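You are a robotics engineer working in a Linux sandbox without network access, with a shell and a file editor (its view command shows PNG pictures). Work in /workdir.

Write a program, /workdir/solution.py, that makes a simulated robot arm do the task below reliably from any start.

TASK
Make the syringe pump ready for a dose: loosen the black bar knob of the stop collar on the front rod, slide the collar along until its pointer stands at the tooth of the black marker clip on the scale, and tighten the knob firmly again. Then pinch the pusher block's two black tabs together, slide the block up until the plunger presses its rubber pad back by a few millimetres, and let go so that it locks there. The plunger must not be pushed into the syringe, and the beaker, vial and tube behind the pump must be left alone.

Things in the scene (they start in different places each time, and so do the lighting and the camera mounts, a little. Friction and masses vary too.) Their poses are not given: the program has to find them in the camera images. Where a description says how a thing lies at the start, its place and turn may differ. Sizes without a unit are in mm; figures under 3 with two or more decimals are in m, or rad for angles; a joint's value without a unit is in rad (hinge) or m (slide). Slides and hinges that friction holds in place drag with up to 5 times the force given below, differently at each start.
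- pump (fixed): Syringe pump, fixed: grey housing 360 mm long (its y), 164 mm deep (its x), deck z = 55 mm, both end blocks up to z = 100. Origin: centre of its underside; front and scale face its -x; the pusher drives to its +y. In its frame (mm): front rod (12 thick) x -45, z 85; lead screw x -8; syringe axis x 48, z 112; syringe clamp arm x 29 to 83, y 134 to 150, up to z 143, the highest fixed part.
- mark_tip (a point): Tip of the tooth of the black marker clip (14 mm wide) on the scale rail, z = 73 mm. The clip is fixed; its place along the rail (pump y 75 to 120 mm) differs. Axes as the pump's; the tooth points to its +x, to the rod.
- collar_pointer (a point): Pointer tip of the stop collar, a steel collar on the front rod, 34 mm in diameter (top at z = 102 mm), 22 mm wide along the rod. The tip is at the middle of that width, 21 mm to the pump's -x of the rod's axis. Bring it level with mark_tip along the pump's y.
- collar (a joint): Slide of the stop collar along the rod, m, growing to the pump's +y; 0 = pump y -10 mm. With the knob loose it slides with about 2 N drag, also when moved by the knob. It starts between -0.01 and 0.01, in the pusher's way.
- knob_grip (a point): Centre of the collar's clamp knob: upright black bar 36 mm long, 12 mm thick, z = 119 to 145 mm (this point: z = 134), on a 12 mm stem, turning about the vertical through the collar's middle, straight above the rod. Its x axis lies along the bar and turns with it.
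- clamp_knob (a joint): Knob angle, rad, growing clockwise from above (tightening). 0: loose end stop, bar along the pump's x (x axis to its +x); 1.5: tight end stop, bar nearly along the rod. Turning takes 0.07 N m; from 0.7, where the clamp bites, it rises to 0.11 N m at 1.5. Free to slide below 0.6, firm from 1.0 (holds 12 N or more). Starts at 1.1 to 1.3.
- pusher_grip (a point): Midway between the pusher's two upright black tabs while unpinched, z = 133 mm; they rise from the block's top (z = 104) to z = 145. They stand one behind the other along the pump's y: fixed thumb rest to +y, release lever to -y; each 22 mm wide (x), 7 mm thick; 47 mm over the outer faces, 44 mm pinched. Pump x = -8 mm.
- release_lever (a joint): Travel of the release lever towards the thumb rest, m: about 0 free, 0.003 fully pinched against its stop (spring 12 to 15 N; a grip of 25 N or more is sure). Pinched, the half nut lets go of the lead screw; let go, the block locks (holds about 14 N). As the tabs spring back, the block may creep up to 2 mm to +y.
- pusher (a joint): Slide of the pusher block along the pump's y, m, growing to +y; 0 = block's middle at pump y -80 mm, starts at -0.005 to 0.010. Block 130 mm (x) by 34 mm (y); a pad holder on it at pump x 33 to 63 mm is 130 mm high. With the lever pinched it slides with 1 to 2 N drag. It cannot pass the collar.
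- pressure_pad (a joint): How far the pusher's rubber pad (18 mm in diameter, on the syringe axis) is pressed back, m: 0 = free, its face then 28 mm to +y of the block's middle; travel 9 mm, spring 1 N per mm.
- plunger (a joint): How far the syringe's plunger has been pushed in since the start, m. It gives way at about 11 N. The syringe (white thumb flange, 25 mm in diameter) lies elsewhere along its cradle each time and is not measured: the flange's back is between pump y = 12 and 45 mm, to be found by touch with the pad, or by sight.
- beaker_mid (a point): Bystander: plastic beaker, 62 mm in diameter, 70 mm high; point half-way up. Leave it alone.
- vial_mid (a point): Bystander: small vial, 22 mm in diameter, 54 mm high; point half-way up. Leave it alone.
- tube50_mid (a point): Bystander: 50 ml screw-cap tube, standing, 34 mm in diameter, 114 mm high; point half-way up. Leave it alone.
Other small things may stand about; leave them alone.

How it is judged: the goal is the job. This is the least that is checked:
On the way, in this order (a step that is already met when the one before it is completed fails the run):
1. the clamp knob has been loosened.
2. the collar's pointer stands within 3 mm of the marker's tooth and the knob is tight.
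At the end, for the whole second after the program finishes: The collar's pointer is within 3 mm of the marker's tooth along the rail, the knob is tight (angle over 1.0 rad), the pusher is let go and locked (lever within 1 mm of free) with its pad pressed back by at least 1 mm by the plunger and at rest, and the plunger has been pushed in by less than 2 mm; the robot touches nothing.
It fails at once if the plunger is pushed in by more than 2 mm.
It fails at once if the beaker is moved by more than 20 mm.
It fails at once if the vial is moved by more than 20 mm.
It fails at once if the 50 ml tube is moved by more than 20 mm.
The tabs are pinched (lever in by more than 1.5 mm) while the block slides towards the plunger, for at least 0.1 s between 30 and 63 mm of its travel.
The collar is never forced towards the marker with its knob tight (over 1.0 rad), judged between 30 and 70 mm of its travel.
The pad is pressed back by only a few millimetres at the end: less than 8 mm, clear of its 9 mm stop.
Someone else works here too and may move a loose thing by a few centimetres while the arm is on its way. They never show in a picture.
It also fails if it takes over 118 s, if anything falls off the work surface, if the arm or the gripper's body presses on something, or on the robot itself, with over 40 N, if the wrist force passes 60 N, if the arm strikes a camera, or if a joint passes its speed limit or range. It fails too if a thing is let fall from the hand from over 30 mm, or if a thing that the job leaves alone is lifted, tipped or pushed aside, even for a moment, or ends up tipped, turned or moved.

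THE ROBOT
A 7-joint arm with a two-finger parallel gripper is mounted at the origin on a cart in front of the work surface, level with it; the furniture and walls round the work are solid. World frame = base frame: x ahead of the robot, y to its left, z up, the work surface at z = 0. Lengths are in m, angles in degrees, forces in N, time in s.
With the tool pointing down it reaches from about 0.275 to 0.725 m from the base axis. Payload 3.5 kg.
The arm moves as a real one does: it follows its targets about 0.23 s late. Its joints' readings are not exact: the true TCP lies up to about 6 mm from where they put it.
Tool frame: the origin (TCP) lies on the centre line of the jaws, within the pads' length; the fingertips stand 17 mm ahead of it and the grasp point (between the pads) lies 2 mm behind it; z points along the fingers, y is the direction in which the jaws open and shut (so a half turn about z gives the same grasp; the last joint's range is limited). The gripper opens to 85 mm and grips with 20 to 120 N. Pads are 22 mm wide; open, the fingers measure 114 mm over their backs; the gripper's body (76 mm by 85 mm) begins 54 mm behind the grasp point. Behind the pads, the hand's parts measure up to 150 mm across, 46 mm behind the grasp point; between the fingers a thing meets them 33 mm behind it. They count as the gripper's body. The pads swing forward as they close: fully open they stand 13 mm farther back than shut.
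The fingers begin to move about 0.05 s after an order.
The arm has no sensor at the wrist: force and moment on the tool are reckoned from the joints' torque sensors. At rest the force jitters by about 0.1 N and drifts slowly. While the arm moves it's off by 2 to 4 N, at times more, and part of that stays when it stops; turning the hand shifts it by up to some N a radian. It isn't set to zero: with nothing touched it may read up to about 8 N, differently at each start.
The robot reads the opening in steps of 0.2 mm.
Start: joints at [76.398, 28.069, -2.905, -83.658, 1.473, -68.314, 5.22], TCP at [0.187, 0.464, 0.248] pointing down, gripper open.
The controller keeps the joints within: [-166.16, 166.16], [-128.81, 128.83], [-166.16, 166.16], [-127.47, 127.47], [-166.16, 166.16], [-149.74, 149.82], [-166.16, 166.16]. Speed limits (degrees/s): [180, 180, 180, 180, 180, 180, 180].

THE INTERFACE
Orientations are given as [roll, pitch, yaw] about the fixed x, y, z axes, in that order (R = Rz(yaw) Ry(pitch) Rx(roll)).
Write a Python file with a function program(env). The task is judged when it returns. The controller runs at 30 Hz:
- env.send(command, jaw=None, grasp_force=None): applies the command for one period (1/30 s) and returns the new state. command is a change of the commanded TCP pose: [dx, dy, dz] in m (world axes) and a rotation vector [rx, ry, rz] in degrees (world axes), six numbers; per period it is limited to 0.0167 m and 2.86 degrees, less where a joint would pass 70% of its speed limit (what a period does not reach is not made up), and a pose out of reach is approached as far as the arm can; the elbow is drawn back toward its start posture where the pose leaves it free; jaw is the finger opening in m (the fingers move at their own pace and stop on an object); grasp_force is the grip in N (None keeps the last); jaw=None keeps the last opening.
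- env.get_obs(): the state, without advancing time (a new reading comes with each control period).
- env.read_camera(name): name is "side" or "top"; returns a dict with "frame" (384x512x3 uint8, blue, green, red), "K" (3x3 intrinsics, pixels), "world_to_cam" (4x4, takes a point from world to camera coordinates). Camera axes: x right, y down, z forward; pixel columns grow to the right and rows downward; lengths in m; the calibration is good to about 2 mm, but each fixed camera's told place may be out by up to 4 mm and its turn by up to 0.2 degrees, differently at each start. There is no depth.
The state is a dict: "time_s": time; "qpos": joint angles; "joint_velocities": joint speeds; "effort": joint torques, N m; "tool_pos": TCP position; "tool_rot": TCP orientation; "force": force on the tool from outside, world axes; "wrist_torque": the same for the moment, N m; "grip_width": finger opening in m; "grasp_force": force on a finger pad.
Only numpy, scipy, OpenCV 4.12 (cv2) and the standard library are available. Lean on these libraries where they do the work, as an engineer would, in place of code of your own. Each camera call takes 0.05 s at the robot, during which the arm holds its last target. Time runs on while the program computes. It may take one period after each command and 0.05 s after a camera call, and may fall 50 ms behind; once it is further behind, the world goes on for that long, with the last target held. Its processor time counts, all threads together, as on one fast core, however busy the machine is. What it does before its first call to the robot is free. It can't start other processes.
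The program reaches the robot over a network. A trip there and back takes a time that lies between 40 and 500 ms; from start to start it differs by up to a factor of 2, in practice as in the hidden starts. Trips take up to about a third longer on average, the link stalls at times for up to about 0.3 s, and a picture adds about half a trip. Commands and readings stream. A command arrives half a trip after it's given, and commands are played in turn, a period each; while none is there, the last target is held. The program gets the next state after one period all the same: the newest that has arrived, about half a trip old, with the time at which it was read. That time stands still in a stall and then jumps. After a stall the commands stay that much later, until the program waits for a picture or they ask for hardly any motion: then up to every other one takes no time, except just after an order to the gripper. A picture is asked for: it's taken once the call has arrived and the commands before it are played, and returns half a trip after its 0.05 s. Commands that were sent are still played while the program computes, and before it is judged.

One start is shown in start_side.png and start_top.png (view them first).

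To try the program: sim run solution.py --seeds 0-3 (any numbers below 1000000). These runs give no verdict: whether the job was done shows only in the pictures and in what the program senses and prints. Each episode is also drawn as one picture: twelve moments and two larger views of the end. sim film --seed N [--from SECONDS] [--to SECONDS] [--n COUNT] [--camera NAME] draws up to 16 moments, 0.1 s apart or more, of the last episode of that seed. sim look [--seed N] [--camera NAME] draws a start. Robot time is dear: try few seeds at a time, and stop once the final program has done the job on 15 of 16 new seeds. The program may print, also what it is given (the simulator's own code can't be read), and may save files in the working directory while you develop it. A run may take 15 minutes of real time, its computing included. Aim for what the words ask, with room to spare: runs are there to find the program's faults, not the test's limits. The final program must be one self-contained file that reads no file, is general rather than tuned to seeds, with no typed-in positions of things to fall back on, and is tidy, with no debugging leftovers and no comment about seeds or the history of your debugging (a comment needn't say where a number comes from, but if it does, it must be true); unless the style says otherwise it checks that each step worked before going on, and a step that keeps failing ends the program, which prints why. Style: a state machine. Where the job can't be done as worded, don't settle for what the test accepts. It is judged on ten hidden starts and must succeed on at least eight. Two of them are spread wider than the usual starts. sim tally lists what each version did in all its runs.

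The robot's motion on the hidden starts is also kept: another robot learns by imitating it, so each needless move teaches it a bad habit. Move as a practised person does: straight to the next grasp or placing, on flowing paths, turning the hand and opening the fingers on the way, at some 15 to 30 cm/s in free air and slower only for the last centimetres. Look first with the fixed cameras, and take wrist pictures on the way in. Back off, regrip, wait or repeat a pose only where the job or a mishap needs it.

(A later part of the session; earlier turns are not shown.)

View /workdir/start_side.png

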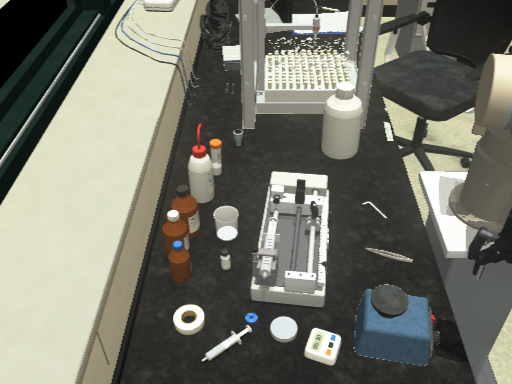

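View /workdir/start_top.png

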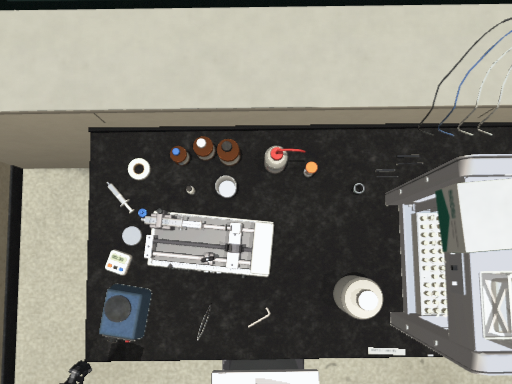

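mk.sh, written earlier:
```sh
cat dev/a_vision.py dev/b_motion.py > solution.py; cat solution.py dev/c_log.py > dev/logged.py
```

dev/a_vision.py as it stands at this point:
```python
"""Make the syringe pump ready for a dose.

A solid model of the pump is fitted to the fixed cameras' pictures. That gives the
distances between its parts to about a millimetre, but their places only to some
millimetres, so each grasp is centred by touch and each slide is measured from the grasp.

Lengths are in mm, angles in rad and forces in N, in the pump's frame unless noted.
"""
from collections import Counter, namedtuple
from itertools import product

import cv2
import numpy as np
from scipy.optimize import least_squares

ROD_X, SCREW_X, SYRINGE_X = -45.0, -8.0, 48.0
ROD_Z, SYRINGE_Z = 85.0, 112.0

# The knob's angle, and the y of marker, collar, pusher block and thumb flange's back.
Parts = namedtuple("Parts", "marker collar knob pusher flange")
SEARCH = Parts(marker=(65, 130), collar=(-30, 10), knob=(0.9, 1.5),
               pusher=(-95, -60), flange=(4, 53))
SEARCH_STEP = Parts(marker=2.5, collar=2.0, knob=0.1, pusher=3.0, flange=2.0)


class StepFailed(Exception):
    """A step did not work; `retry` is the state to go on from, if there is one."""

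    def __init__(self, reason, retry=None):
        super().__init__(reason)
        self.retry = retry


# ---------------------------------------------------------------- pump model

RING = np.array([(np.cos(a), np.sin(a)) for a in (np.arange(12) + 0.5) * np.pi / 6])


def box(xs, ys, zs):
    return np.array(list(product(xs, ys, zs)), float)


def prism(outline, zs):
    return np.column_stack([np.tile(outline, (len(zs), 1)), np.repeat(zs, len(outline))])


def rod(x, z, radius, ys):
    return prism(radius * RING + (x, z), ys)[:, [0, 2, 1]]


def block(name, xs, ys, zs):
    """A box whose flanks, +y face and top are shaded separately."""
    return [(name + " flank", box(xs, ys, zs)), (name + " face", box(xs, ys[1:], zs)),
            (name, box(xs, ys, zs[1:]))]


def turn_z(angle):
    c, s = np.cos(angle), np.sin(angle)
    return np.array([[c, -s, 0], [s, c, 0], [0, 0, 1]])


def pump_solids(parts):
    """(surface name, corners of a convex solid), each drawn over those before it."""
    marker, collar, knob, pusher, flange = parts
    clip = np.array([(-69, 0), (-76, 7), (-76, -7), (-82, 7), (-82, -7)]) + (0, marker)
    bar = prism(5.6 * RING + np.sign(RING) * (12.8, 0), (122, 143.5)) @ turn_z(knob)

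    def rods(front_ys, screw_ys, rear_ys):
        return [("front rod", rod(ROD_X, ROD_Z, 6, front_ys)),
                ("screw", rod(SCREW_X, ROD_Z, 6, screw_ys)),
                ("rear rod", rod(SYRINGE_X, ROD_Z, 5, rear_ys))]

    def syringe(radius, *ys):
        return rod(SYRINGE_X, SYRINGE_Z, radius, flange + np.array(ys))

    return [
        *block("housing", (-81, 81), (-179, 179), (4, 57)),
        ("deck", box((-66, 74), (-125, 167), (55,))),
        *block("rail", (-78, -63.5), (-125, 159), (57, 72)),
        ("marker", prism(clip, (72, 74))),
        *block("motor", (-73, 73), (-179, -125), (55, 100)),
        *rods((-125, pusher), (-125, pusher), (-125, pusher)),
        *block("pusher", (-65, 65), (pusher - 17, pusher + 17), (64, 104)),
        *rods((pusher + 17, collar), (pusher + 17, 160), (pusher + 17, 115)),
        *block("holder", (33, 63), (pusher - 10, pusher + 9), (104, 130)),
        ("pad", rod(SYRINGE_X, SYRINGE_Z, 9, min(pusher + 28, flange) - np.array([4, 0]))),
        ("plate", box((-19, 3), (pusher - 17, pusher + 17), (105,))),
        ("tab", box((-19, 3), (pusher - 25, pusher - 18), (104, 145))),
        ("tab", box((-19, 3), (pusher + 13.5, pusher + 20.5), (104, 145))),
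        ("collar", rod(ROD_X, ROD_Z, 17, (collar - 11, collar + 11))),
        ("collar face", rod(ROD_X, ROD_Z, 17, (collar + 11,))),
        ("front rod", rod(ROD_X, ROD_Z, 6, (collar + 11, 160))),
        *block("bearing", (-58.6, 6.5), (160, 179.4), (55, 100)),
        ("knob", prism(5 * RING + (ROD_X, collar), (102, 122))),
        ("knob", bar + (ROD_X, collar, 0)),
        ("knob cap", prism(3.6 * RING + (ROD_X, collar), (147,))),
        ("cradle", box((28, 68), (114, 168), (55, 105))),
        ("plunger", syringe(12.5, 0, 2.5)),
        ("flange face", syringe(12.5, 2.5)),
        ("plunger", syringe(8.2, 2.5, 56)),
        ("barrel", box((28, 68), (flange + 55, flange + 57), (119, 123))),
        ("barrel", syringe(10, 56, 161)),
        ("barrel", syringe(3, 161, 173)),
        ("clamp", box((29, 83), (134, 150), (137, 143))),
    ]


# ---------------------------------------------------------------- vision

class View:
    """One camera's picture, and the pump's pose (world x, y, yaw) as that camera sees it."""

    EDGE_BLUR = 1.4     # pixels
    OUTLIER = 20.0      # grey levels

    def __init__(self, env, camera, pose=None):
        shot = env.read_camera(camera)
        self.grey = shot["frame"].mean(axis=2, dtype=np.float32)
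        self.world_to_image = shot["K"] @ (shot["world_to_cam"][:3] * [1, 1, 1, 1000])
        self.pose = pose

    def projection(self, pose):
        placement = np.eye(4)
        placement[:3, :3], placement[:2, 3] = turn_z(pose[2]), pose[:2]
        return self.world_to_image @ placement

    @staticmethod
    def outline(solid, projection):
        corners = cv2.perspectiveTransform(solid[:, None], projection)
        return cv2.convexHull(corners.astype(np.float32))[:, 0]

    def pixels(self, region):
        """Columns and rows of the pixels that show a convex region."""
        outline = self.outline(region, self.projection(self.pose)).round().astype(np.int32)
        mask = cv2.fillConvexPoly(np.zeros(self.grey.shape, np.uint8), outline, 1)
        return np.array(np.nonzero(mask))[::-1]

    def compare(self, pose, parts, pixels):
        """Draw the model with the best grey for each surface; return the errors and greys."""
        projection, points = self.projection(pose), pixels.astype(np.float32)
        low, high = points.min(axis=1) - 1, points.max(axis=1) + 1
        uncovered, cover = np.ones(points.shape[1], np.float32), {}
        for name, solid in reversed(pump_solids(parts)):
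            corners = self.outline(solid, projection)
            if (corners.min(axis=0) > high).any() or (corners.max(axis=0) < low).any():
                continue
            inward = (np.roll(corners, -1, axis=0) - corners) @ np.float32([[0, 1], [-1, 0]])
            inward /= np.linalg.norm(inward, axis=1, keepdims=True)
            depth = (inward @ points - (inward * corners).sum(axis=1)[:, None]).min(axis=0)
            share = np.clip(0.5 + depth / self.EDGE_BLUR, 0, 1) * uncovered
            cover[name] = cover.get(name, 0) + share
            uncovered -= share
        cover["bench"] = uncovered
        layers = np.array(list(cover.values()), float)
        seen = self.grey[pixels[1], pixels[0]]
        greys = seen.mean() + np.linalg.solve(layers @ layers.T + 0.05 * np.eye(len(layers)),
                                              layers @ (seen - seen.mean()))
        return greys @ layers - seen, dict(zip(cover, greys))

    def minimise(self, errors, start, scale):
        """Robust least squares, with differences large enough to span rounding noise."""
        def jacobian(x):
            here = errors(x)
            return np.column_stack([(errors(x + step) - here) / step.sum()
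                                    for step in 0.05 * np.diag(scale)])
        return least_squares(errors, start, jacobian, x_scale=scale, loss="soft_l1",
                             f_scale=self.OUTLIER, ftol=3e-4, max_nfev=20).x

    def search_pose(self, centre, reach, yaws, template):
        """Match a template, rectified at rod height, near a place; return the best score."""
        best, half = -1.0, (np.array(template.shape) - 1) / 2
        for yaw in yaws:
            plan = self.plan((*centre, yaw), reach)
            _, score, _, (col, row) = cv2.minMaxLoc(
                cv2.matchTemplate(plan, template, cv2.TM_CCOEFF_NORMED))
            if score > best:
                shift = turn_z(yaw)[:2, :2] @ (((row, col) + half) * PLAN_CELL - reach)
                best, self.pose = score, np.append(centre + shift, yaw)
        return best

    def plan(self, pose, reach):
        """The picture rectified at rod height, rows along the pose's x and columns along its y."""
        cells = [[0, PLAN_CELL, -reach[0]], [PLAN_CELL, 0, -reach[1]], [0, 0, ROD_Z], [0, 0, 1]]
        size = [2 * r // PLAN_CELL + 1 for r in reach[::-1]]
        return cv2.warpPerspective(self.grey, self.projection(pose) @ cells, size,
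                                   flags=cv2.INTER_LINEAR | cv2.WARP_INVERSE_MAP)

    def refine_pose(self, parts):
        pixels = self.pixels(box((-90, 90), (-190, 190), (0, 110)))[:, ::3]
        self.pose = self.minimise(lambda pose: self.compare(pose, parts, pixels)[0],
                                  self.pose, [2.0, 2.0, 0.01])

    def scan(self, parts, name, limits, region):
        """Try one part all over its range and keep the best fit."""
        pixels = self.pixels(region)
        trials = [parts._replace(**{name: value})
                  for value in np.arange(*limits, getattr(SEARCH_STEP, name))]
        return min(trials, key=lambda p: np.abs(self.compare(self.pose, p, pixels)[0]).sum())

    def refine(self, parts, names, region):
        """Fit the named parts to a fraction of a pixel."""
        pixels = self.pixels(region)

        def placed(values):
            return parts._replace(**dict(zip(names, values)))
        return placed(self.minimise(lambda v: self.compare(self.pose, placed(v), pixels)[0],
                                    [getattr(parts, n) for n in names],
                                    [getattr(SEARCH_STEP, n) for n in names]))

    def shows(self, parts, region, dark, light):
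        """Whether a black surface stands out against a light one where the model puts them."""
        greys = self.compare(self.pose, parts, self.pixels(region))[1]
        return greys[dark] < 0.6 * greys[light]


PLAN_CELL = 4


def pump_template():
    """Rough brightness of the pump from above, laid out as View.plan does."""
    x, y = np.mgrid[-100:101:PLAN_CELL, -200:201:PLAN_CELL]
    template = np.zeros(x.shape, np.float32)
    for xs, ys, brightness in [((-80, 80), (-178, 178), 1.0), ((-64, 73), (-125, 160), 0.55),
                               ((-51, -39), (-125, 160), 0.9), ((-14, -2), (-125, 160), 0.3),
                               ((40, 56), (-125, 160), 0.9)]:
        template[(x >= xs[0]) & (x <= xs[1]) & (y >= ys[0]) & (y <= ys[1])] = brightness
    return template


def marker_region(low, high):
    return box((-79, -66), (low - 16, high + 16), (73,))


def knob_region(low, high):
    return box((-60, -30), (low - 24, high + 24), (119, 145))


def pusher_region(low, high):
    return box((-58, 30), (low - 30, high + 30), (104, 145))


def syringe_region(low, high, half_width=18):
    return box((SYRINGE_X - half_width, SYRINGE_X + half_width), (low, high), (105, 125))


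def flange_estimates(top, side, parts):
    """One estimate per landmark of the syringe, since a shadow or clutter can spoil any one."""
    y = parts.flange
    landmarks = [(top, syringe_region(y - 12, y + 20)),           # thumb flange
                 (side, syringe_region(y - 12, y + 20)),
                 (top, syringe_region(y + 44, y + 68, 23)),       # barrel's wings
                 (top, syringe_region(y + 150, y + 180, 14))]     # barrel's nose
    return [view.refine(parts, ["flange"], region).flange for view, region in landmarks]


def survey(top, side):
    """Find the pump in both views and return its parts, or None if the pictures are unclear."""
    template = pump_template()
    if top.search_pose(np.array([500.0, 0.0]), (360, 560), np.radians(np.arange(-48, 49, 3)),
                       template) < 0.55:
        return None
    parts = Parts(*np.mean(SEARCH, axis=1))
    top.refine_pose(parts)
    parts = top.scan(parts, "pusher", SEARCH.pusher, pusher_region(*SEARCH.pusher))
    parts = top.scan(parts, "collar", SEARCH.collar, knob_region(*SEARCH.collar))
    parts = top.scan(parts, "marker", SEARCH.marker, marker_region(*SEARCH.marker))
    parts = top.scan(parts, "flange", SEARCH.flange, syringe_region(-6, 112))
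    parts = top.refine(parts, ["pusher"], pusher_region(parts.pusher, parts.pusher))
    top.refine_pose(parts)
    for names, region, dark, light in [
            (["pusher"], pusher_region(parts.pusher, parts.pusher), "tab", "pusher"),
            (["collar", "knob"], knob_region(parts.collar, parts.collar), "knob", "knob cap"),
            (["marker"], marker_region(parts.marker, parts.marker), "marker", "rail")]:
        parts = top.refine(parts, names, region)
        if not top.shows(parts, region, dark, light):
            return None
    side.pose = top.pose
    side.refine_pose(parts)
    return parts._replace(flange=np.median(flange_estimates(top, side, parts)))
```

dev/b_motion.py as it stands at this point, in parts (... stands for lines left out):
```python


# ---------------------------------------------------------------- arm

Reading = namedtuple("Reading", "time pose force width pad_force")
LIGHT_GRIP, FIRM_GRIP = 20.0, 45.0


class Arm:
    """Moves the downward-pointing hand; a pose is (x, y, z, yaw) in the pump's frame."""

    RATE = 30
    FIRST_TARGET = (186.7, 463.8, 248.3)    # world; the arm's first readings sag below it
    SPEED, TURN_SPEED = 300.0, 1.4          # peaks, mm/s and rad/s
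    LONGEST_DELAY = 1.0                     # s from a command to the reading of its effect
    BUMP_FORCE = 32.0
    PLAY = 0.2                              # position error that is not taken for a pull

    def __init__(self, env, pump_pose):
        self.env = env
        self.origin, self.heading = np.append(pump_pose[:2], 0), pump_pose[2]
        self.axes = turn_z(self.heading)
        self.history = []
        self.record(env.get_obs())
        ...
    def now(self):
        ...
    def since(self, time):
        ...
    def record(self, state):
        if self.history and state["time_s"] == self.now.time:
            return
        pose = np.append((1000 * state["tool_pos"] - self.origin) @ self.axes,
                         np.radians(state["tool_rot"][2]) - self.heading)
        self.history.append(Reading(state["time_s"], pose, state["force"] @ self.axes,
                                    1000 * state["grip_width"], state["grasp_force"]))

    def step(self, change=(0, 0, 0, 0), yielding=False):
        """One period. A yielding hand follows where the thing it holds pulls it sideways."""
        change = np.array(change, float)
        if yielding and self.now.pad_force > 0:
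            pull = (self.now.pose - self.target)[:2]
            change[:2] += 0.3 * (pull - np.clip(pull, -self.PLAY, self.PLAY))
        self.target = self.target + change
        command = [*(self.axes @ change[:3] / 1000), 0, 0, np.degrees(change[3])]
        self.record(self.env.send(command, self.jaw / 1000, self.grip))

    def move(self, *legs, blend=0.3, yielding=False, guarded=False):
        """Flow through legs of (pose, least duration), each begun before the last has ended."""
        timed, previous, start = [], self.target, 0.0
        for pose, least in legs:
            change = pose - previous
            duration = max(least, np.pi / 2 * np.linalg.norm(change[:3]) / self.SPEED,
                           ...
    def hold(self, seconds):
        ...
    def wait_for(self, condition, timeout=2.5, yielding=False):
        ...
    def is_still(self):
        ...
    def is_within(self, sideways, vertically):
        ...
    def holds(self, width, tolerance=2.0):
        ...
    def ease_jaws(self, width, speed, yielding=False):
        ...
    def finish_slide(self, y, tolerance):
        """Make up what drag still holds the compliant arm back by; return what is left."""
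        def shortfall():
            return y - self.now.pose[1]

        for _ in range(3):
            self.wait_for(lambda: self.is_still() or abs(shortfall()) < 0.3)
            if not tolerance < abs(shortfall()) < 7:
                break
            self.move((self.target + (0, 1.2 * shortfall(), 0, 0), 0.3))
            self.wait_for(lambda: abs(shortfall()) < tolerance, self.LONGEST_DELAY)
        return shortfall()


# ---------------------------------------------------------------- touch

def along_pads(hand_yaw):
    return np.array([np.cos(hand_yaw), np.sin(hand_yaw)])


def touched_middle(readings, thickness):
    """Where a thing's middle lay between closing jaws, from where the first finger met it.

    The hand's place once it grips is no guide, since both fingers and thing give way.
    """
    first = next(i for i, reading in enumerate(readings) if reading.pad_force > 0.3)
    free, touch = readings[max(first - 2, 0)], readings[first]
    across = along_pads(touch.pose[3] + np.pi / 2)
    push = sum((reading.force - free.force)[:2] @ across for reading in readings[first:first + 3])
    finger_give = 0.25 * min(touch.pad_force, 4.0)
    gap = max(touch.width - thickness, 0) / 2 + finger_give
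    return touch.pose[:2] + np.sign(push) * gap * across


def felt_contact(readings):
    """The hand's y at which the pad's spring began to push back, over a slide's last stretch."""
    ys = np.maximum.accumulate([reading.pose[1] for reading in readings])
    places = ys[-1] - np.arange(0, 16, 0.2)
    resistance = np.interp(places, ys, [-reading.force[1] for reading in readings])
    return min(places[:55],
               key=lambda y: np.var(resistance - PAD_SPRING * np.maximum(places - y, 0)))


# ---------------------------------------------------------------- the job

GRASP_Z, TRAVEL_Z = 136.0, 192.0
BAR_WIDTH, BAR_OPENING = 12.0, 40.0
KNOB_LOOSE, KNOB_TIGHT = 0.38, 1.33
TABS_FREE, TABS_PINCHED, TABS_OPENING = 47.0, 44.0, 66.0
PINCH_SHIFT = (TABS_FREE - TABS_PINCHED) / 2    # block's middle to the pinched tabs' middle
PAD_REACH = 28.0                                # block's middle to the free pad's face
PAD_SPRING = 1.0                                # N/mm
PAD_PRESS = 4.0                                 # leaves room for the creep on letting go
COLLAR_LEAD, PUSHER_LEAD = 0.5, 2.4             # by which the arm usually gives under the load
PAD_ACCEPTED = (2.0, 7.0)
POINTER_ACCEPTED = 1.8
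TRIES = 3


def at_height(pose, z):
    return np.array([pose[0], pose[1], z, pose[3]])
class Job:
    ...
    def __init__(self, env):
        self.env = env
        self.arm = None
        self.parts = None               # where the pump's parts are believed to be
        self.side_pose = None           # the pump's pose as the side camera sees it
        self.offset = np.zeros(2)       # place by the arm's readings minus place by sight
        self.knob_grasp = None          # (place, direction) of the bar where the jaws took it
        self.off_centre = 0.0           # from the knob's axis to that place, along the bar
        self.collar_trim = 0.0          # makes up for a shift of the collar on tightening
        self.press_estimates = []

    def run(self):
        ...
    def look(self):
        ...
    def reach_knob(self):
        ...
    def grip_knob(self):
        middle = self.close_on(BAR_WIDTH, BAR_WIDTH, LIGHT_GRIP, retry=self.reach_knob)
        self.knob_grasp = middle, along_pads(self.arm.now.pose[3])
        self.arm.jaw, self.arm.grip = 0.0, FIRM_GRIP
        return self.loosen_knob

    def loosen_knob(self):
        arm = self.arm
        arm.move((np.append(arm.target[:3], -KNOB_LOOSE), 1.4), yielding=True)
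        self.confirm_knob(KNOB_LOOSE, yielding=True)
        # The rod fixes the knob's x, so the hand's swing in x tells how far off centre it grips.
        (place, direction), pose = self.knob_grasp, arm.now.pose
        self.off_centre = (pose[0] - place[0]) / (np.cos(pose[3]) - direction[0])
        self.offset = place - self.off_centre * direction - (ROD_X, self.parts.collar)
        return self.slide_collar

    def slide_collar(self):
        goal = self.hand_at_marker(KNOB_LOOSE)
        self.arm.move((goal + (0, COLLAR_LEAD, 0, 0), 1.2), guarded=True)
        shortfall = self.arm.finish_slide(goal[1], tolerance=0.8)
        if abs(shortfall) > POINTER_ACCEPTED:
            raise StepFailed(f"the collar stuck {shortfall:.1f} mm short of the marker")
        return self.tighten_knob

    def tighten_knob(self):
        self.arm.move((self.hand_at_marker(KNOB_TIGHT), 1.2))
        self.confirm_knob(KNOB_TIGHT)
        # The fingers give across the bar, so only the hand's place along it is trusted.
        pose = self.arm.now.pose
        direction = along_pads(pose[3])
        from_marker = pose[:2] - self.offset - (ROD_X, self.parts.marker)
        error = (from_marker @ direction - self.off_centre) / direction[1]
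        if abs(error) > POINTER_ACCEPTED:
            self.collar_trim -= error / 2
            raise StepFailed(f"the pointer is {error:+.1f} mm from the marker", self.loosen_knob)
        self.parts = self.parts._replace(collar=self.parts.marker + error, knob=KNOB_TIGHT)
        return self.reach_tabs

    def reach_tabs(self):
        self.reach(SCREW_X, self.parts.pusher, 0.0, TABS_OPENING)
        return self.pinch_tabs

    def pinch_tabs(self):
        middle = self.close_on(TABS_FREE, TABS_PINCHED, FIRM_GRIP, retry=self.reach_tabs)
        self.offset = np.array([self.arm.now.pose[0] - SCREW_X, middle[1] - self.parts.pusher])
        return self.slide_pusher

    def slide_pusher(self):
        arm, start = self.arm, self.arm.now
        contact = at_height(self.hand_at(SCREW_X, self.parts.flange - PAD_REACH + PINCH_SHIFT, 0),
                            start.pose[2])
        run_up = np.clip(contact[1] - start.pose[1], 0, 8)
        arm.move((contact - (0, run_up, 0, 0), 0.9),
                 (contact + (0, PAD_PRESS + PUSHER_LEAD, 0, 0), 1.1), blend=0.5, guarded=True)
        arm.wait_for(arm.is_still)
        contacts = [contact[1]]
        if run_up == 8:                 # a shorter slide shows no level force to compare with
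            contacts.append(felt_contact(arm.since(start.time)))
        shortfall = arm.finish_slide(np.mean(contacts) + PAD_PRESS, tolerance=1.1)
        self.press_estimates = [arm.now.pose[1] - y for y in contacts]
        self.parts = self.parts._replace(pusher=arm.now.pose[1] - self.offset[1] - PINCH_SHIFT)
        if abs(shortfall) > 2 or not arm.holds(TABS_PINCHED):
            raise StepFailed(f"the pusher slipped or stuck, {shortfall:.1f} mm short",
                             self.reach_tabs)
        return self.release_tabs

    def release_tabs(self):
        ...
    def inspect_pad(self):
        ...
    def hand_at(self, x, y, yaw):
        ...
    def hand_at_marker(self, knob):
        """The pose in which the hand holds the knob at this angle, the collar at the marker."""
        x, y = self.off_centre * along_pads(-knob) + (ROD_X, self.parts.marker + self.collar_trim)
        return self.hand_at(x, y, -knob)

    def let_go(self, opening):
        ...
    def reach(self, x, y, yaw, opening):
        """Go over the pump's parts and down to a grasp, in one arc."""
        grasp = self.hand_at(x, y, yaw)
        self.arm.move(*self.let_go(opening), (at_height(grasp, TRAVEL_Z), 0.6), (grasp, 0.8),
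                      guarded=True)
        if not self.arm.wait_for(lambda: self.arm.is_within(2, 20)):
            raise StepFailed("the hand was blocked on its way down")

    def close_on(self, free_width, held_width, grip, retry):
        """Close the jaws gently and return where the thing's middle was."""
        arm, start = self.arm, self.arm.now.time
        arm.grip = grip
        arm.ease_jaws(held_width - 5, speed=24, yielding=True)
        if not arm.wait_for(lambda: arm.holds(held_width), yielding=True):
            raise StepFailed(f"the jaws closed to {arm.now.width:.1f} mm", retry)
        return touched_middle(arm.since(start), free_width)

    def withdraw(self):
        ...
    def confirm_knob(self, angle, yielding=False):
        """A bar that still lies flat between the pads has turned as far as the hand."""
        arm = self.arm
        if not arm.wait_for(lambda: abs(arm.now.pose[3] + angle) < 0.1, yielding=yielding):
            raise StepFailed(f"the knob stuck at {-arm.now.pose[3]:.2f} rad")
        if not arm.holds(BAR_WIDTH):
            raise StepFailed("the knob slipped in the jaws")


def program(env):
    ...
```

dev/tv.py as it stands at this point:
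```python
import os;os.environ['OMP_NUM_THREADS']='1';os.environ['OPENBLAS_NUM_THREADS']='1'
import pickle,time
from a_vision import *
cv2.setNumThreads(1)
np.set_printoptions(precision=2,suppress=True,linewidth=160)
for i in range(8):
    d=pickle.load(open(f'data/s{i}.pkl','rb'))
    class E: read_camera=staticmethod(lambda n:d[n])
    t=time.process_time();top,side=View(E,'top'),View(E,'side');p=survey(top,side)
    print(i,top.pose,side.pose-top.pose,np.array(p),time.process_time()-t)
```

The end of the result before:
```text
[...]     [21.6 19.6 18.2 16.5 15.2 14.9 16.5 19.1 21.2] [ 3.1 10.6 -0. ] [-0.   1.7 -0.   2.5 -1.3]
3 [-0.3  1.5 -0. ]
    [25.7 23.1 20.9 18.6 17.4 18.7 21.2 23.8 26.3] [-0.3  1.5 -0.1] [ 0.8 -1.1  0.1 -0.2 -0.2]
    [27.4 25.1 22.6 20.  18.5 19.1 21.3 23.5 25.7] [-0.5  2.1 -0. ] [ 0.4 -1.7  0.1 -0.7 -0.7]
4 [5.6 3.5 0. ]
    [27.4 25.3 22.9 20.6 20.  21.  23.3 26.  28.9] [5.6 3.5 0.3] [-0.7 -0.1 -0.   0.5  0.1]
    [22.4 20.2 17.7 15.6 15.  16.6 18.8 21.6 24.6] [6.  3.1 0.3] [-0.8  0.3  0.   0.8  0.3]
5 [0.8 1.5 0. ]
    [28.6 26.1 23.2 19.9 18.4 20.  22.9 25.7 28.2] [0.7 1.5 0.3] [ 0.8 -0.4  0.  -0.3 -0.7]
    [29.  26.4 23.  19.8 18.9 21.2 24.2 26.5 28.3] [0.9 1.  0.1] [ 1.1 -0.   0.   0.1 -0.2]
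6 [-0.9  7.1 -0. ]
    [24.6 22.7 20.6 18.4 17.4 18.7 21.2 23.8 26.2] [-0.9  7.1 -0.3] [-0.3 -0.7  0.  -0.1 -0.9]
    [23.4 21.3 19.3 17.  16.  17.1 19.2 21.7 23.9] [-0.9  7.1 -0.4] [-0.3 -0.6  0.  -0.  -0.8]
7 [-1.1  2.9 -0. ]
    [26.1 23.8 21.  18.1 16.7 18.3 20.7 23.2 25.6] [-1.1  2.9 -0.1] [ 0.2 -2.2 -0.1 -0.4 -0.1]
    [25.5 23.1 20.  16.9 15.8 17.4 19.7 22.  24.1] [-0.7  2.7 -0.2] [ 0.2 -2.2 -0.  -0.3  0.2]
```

```bash
cd /workdir; cat > dev/ed.py <<'E'
def edit(f,*pairs):
    s=open(f).read()
    for a,b in pairs:
        assert a in s,a
        s=s.replace(a,b)
    open(f,'w').write(s)
E
cd dev; python3 - <<'E'
from ed import edit
edit('a_vision.py',
("""    def refine_pose(self, parts):
        pixels = self.pixels(box((-90, 90), (-190, 190), (0, 110)))[:, ::3]""","""    def refine_pose(self, parts, region):
        pixels = self.pixels(region)[:, ::3]"""),
("top.refine_pose(parts)","top.refine_pose(parts, whole_pump)"),("side.refine_pose(parts)","side.refine_pose(parts, inside_pump)"),
("""    template = pump_template()
    if top.search_pose(np.array([500.0, 0.0]), (360, 560), np.radians(np.arange(-48, 49, 3)),
                       template) < 0.55:
        return None
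""","""    if top.search_pose() < 0.55:
        return None
    whole_pump = box((-90, 90), (-190, 190), (0, 110))
    inside_pump = box((-66, 66), (-110, 180), (55, 125))    # leaves out the clutter behind it
"""),
('''    def search_pose(self, centre, reach, yaws, template):
        """Match a template, rectified at rod height, near a place; return the best score."""
        best,''','''    def search_pose(self):
        """Match the pump's template over all the bench within reach; return the best score."""
        centre, reach, template = np.array([500.0, 0.0]), (360, 560), pump_template()
        best,'''),("for yaw in yaws:","for yaw in np.radians(np.arange(-48, 49, 3)):"),
("PLAN_CELL = 4\n\n\n",""),("class View:","PLAN_CELL = 4       # mm per cell of a rectified picture\n\n\nclass View:"),
("def scan(self, parts, name, limits, region)","def scan(self, parts, name, region)"),("np.arange(*limits,","np.arange(*getattr(SEARCH, name),"),
*[(f'"{n}", SEARCH.{n}, ',f'"{n}", ') for n in('pusher','collar','marker','flange')])
edit('b_motion.py',
("LIGHT_GRIP, FIRM_GRIP = 20.0, 45.0\n","LIGHT_GRIP, FIRM_GRIP = 20.0, 45.0\nRIGID, UP_AND_DOWN, EVERY_WAY = (0, 0, 0), (0, 0, 1), (1, 1, 1)     # how the hand may yield\n"),
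("PLAY = 0.2                              #","PLAY = np.array([0.15, 0.15, 0.05])     #"),
("yielding=False","yielding=RIGID"),("yielding=True","yielding=EVERY_WAY"),
("pulls it sideways.","pulls it."),
("""        if yielding and self.now.pad_force > 0:
            pull = (self.now.pose - self.target)[:2]
            change[:2] +=""","""        if self.now.pad_force > 0:
            pull = (self.now.pose - self.target)[:3] * yielding
            change[:3] +="""),
("1.2 * shortfall()","shortfall()"),
("""    finger_give = 0.25 * min(touch.pad_force, 4.0)
    gap = max(touch.width - thickness, 0) / 2 + finger_give
""","""    gap = max(touch.width - thickness, 0) / 2
"""),
("COLLAR_LEAD, PUSHER_LEAD = 0.5, 2.4             #","PUSHER_LEAD = 2.0                               #"),
("PINCH_SHIFT = (TABS_FREE - TABS_PINCHED) / 2    # block's middle to the pinched tabs' middle\n","FREE_TABS_Y, PINCHED_TABS_Y = -2.2, -0.7        # block's middle to the tabs' middle\n"),
("PINCH_SHIFT","PINCHED_TABS_Y"),("0.38, 1.33","0.38, 1.36"),
("        self.knob_grasp = None          # (place, direction) of the bar where the jaws took it\n",""),
("axis to that place, along","axis to the hand's, along"),
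("""        middle = self.close_on(BAR_WIDTH, BAR_WIDTH, LIGHT_GRIP, retry=self.reach_knob)
        self.knob_grasp = middle, along_pads(self.arm.now.pose[3])
""","""        self.close_on(BAR_WIDTH, LIGHT_GRIP, retry=self.reach_knob)
"""),
("""        arm = self.arm
        arm.move((np.append""","""        arm, start = self.arm, self.arm.now
        arm.move((np.append"""),
("""        # The rod fixes the knob's x, so the hand's swing in x tells how far off centre it grips.
        (place, direction), pose = self.knob_grasp, arm.now.pose
        self.off_centre = (pose[0] - place[0]) / (np.cos(pose[3]) - direction[0])
        self.offset = place - self.off_centre * direction - (ROD_X, self.parts.collar)
""","""        axis, self.off_centre = turning_axis(arm.since(start.time))
        self.offset = axis - (ROD_X, self.parts.collar)
"""),
("(goal + (0, COLLAR_LEAD, 0, 0), 1.2), guarded","(goal, 1.2), yielding=UP_AND_DOWN, guarded"),
("(KNOB_TIGHT), 1.2))","(KNOB_TIGHT), 1.2), yielding=UP_AND_DOWN)"),("confirm_knob(KNOB_TIGHT)","confirm_knob(KNOB_TIGHT, yielding=UP_AND_DOWN)"),
("def confirm_knob(self, angle, yielding=RIGID)","def confirm_knob(self, angle, yielding)"),
("        self.parts = self.parts._replace(collar=self.parts.marker + error, knob=KNOB_TIGHT)\n",""),
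("        if abs(error) > POINTER_ACCEPTED:\n","        self.parts = self.parts._replace(collar=self.parts.marker + error, knob=KNOB_TIGHT)\n        if abs(error) > POINTER_ACCEPTED:\n"),
("self.reach(SCREW_X, self.parts.pusher, 0.0","self.reach(SCREW_X, self.parts.pusher + FREE_TABS_Y, 0.0"),
("""        middle = self.close_on(TABS_FREE, TABS_PINCHED, FIRM_GRIP, retry=self.reach_tabs)
        self.offset = np.array([self.arm.now.pose[0] - SCREW_X, middle[1] - self.parts.pusher])
""","""        arm, start = self.arm, self.arm.now
        self.close_on(TABS_PINCHED, FIRM_GRIP, retry=self.reach_tabs)
        middle = np.array([arm.now.pose[0], touched_middle(arm.since(start.time), TABS_FREE)])
        self.offset = middle - (SCREW_X, self.parts.pusher + FREE_TABS_Y)
"""),
("        return self.hand_at(x, y, -knob)","        return at_height(self.hand_at(x, y, -knob), self.arm.target[2])"),
('''    def close_on(self, free_width, held_width, grip, retry):
        """Close the jaws gently and return where the thing's middle was."""
        arm, start = self.arm, self.arm.now.time
''','''    def close_on(self, held_width, grip, retry):
        """Close the jaws gently, letting the thing between them centre the hand."""
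        arm = self.arm
'''),("        return touched_middle(arm.since(start), free_width)\n",""),
("""    across = along_pads(touch.pose[3] + np.pi / 2)
    push = sum((reading.force - free.force)[:2] @ across for reading in readings[first:first + 3])
    gap = max(touch.width - thickness, 0) / 2
    return touch.pose[:2] + np.sign(push) * gap * across
""","""    push = sum(reading.force[1] - free.force[1] for reading in readings[first:first + 2])
    return touch.pose[1] + np.sign(push) * max(touch.width - thickness, 0) / 2
"""),
("Where a thing's middle lay between closing jaws,","The y of a thing's middle between jaws closing along y,"),
("def touched_middle",'''def turning_axis(readings):
    """Where the knob's axis stood as it began to turn, and how far off it the hand grips.

    The rod fixes the axis's x, so the hand's swing in x gives the radius of its arc.
    """
    x, y, _, yaw = np.transpose([reading.pose for reading in readings])
    turning = yaw > yaw.min() + 0.02
    radius, axis_x = np.polyfit(np.cos(yaw[turning]), x[turning], 1)
    still_clamped = yaw < yaw.min() + 0.15
    axis_y = np.median((y - radius * np.sin(yaw))[still_clamped])
    return np.array([axis_x, axis_y]), radius


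def touched_middle'''),
("""        contact = at_height(self.hand_at(SCREW_X, self.parts.flange - PAD_REACH + PINCHED_TABS_Y, 0),
                            start.pose[2])
        run_up = np.clip(contact[1] - start.pose[1], 0, 8)
""","""        contact = self.hand_at(SCREW_X, self.parts.flange - PAD_REACH + PINCHED_TABS_Y, 0.0)
        contact[2] = start.pose[2]
        run_up = np.clip(contact[1] - start.pose[1], 0, SLOW_RUN_UP)
"""),("if run_up == 8:                 #","if run_up == SLOW_RUN_UP:       #"),
("PAD_ACCEPTED = (","SLOW_RUN_UP = 8.0                               # slow stretch before the pad meets the flange\nPAD_ACCEPTED = ("),
("1.1), blend=0.5, guarded=True)","1.1),\n                 blend=0.5, yielding=UP_AND_DOWN, guarded=True)"),
("contact[2] = start.pose[2]","contact[2] = arm.target[2]"),
("""    return min(places[:55],
               key""","""    return min(places[places > ys[-1] - 11],
               key"""),
)
E
cd ..; sh dev/mk.sh; sim run dev/logged.py --seeds 10-15 | grep -v drawn; python3 dev/an.py 6 >/dev/null
```

View /tmp/a.png

```text
seed 10: ran (26.38 s, 0.45 s of it while the program computed)
  peaks (forces smoothed over 0.04 s; joint_speed as a share of its limit): {'wrist_N': 11.49, 'joint_speed': 0.48}
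  printed:
    The pump is ready: pointer +0.4 mm from the marker, pad pressed back by 4.6 mm.
    [571.96  -4.23  -0.16] [ 81.25  -8.02   1.25 -73.66  42.93] off [array([ 3.73, -5.48]), array([ 3.96, -5.41])] e -6.3 press [4.55 4.   5.52]
    look:0.0 reach_kno:3.8 grip_knob:1.8 loosen_kn:1.9 slide_col:3.2 tighten_k:1.7 reach_tab:2.9 pinch_tab:1.5 slide_pus:2.3 release_t:1.2 inspect_p:0.0
    AFTER pointer -0.4 knob 1.28 pad 5.5
seed 11: ran (25.86 s, 0.49 s of it while the program computed)
  peaks (forces smoothed over 0.04 s; joint_speed as a share of its limit): {'wrist_N': 16.28, 'joint_speed': 0.52}
  printed:
    The pump is ready: pointer +0.6 mm from the marker, pad pressed back by 5.4 mm.
    [493.47  25.91  -0.21] [115.66  -7.56   1.13 -80.23  31.97] off [array([2.99, 0.26]), array([ 3.42, -0.7 ])] e -1.0 press [5.44 4.66 6.55]
    look:0.0 reach_kno:3.7 grip_knob:1.7 loosen_kn:1.8 slide_col:2.1 tighten_k:1.6 reach_tab:2.8 pinch_tab:1.4 slide_pus:4.0 release_t:1.2 inspect_p:0.0
    AFTER pointer -0.6 knob 1.34 pad 4.8
seed 12: ran (25.87 s, 0.48 s of it while the program computed)
  peaks (forces smoothed over 0.04 s; joint_speed as a share of its limit): {'wrist_N': 15.4, 'joint_speed': 0.5}
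  printed:
    The pump is ready: pointer +0.3 mm from the marker, pad pressed back by 3.8 mm.
    [536.82 107.81  -0.14] [ 85.27 -17.12   1.16 -80.08  40.78] off [array([ 3.41, -3.79]), array([ 3.65, -4.2 ])] e -4.9 press [4.35 2.6  3.83]
    look:0.0 reach_kno:3.7 grip_knob:1.7 loosen_kn:1.9 slide_col:2.4 tighten_k:1.8 reach_tab:2.9 pinch_tab:1.5 slide_pus:2.3 release_t:1.2 inspect_p:0.0
    AFTER pointer -1.5 knob 1.29 pad 4.8
seed 13: ran (25.23 s, 0.49 s of it while the program computed)
  peaks (forces smoothed over 0.04 s; joint_speed as a share of its limit): {'wrist_N': 13.33, 'joint_speed': 0.48}
  printed:
    The pump is ready: pointer +0.5 mm from the marker, pad pressed back by 4.9 mm.
    [556.35   8.14  -0.11] [118.04 -17.5    1.29 -77.96  44.61] off [array([ 3.84, -2.61]), array([ 4.04, -2.47])] e -3.6 press [4.85 4.   5.13]
    look:0.0 reach_kno:3.8 grip_knob:1.6 loosen_kn:1.8 slide_col:2.0 tighten_k:1.7 reach_tab:2.9 pinch_tab:1.5 slide_pus:2.3 release_t:1.2 inspect_p:0.0
    AFTER pointer -1.0 knob 1.29 pad 5.8
seed 14: ran (26.39 s, 0.49 s of it while the program computed)
  peaks (forces smoothed over 0.04 s; joint_speed as a share of its limit): {'wrist_N': 17.6, 'joint_speed': 0.48}
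  printed:
    The pump is ready: pointer -0.4 mm from the marker, pad pressed back by 4.8 mm.
    [599.94 -10.31   0.16] [100.1   -5.68   1.15 -73.5   30.44] off [array([ 1.78, -7.65]), array([ 2.16, -7.24])] e -7.6 press [4.79 3.2  6.6 ]
    look:0.0 reach_kno:4.1 grip_knob:1.7 loosen_kn:1.8 slide_col:2.3 tighten_k:1.7 reach_tab:2.8 pinch_tab:1.6 slide_pus:2.5 release_t:1.2 inspect_p:0.0
    AFTER pointer -1.8 knob 1.30 pad 5.8
seed 15: ran (23.88 s, 0.46 s of it while the program computed)
  peaks (forces smoothed over 0.04 s; joint_speed as a share of its limit): {'wrist_N': 16.8, 'joint_speed': 0.49}
  printed:
    The pump is ready: pointer +1.7 mm from the marker, pad pressed back by 3.1 mm.
    [475.64 155.04  -0.2 ] [ 81.98  -7.88   1.14 -69.63  44.19] off [array([ 5.69, -2.53]), array([ 6.1 , -3.14])] e -4.6 press [4.07 2.4  3.08]
    look:0.0 reach_kno:3.5 grip_knob:1.5 loosen_kn:1.8 slide_col:2.1 tighten_k:1.6 reach_tab:2.8 pinch_tab:1.4 slide_pus:2.3 release_t:1.2 inspect_p:0.0
    AFTER pointer 0.4 knob 1.32 pad 4.3
6 run
```

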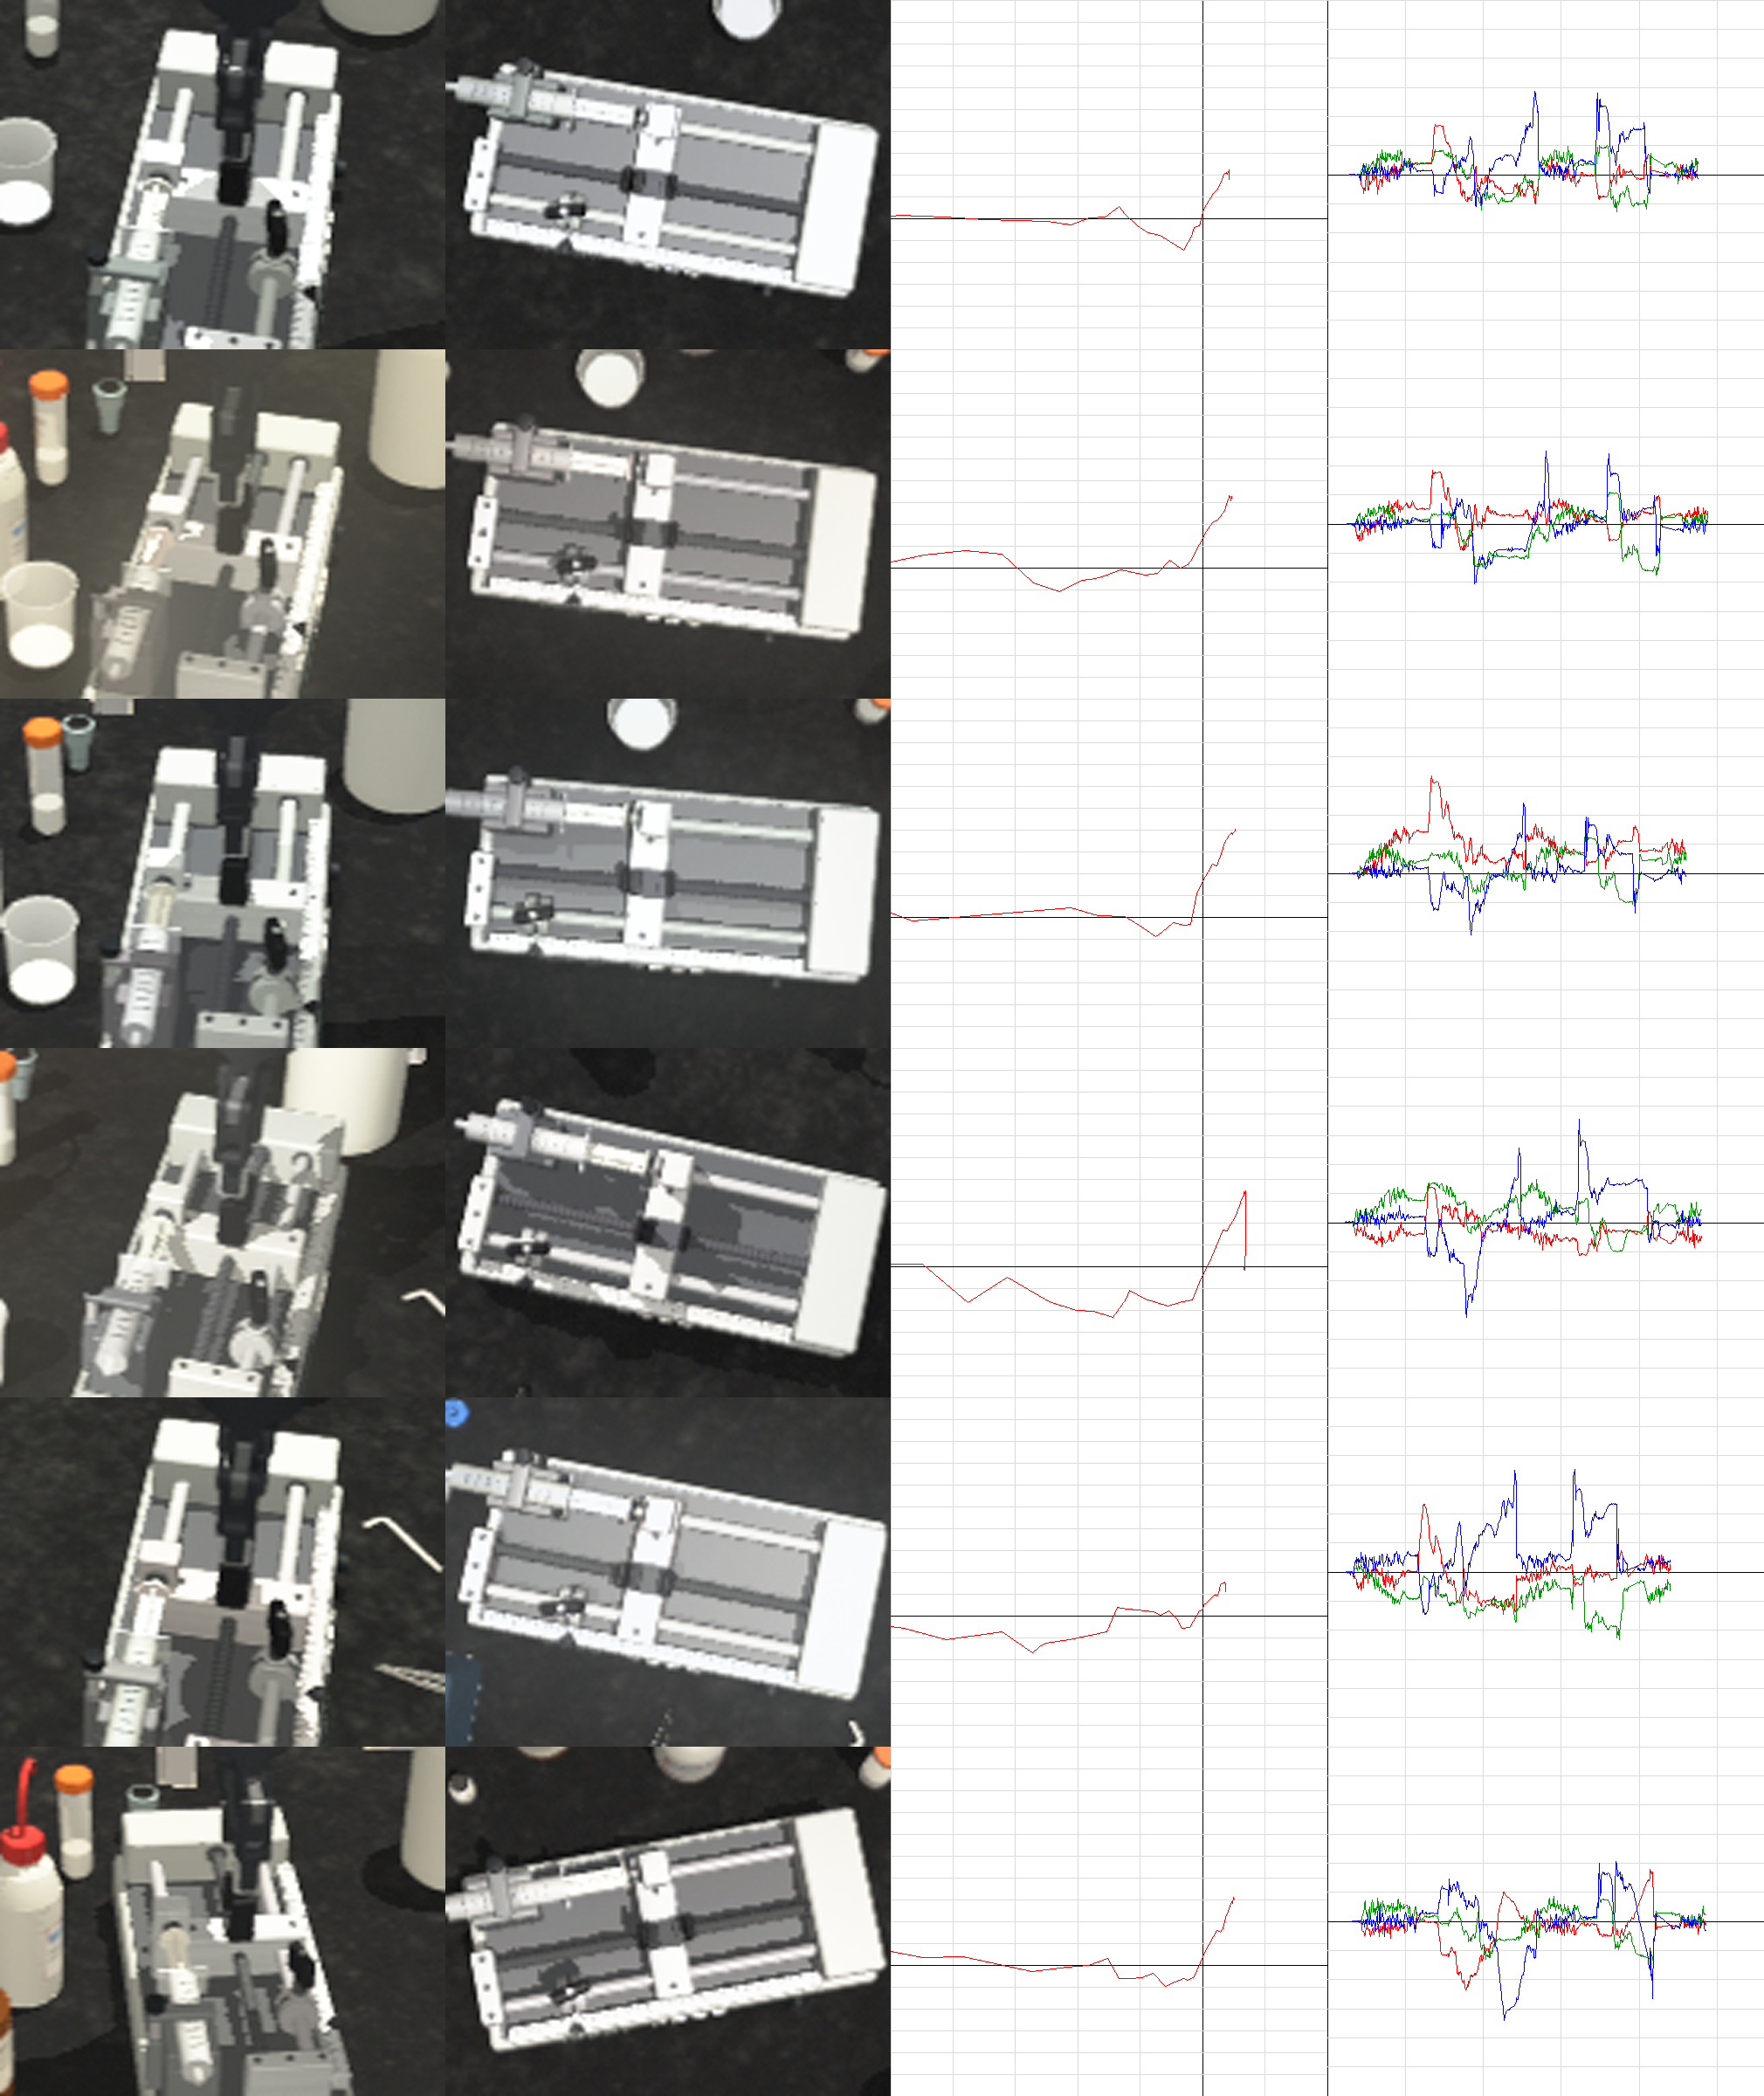

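```bash
cd /workdir/dev; python3 - <<'E'
from ed import edit
edit('b_motion.py',
("TABS_FREE, TABS_PINCHED, TABS_OPENING =","COLLAR_SLACK = 1.3                              # hand's travel lost to play in arm and fingers\nCOLLAR_LEAD = 0.9                               # that slack, less the arm's slight overrun\nTABS_FREE, TABS_PINCHED, TABS_OPENING ="),
("self.collar_trim = 0.0          # makes up for a shift of the collar on tightening","self.collar_lead = COLLAR_LEAD  # how far past the marker the hand aims"),
("collar_trim","collar_lead"),("/ direction[1]\n","/ direction[1] - COLLAR_SLACK\n"),
("abs(shortfall()) < 7:","abs(shortfall()) < self.MOST_GIVE:"),
("    BUMP_FORCE = 32.0\n","    BUMP_FORCE = 32.0\n    MOST_GIVE = 8.0                         # held back by more than this, the hand is stuck\n"),
("""        arm.wait_for(arm.is_still)
        contacts""","""        arm.finish_slide(contact[1] + PAD_PRESS, tolerance=1.8)
        arm.wait_for(arm.is_still)
        contacts"""),
("""        shortfall = arm.finish_slide(np.mean(contacts) + PAD_PRESS, tolerance=1.1)
""","""        shortfall = arm.finish_slide(np.mean(contacts) + PAD_PRESS, tolerance=1.4)
        arm.wait_for(arm.is_still)
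"""),
("        arm, start = self.arm, self.arm.now\n        contact =",'        """Press the pad past the point of contact, as seen and as felt."""\n        arm, start = self.arm, self.arm.now\n        contact ='),
("self.press_estimates = []","self.press_estimates = []       # independent measures of how far the pad is pressed"))
edit('a_vision.py',("0.6 * greys[light]","0.75 * greys[light]"),("< 0.55","< 0.5"))
E
cd ..; sh dev/mk.sh; cat > dev/stress.py <<'E'
import os;os.environ['OMP_NUM_THREADS']='1';os.environ['OPENBLAS_NUM_THREADS']='1'
import pickle,glob
from a_vision import *
from multiprocessing import Pool
np.set_printoptions(precision=1,suppress=True,linewidth=200)
D={}
for f in glob.glob('data/s?.pkl'): d=pickle.load(open(f,'rb'));D[d['top']['frame'].sum()]=d
for f in glob.glob('data/run*.pkl'): d=dict(pickle.load(open(f,'rb'))[1][:2]);D[d['top']['frame'].sum()]=d
rng=np.random.default_rng(0)
T=[lambda f:f,lambda f:f*.45+rng.normal(0,3,f.shape),lambda f:f*1.25,lambda f:f*.6+80,lambda f:255*(f/255)**1.8,lambda f:cv2.GaussianBlur(f,(0,0),.7)+rng.normal(0,4,f.shape),lambda f:f*np.linspace(1.4,.1,512)[None,:,None]]
def one(k):
    cv2.setNumThreads(1);d=D[k];R=[]
    for t in T:
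        class E: read_camera=staticmethod(lambda n:{**d[n],'frame':np.clip(t(d[n]['frame'].astype(float)),0,255).astype(np.uint8)})
        p=survey(View(E,'top'),View(E,'side'));R.append([np.nan]*3 if p is None else [p.marker-p.collar,p.flange-p.pusher,p.knob])
    R=np.array(R);R=R[1:]-R[0]
    return f'{k} collar {R[:,0]} pad {R[:,1]} knob {np.abs(R[:,2]).max():.2f}'
print('\n'.join(Pool(4).map(one,list(D))))
E
python3 dev/stress.py
```

```text
75136381 collar [-0.  -0.2 -0.1 -0.1 -0.2  0. ] pad [-0.2 -0.6 -0.2  2.6  3.1  1.8] knob 0.03
78344068 collar [-0.1 -0.2 -0.1 -0.   0.  -0. ] pad [-0.  -8.1 -0.  -0.1  0.2 -0. ] knob 0.02
74702648 collar [ 0.2 -0.3  0.1  0.1  0.   0.1] pad [-0.1 -0.5 -0.1  0.1  1.3 -0. ] knob 0.01
72838260 collar [ 0.1 -0.2 -0.   0.1 -0.1  0. ] pad [ 0.1 -0.8  0.1 -0.2  0.3  0. ] knob 0.02
74141991 collar [ 0.  -0.1  0.  -0.   0.3  0. ] pad [-0.  -0.3 -0.   0.6  0.  -0. ] knob 0.01
78057072 collar [ 0.  -0.3 -0.   0.4 -0.   0. ] pad [ 0.   0.2  0.  -0.1  0.2 -0. ] knob 0.04
74713676 collar [-0.1 -0.2 -0.1  0.  -0.2 -0.1] pad [0.1 0.1 0.  0.4 0.8 0.2] knob 0.01
75618889 collar [-0.1 -0.1 -0.   0.1 -0.2 -0. ] pad [ 0.   0.  -0.  -0.2  0.3 -0.1] knob 0.02
75848065 collar [ 0.1 -0.1  0.  -1.8 -2.3  0. ] pad [-0.1 -0.4 -0.   0.2 -0.2 -0.1] knob 0.00
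75312994 collar [-0.  -0.3 -0.   0.2 -0.4  0.1] pad [-0.  -0.1 -0.   0.1 -0.5 -0.2] knob 0.01
74237326 collar [ 0.  -0.1  0.  -0.1  0.1  0.1] pad [ 0.  -0.3  0.  -0.5  2.2  0.1] knob 0.02
74696455 collar [ 0.  -0.1  0.  -0.1  0.   0.1] pad [-0.  -1.1  0.   0.2 -0.  -0.3] knob 0.03
77109412 collar [-0.  -0.2 -0.   0.3 -0.1 -0. ] pad [-0.  -0.  -0.1 -0.5 -0.3 -0. ] knob 0.01
77732021 collar [-0.  -0.1  0.   0.1 -0.2  0.1] pad [-0.2 -1.  -0.1  0.2 -0.2  0.5] knob 0.04
```

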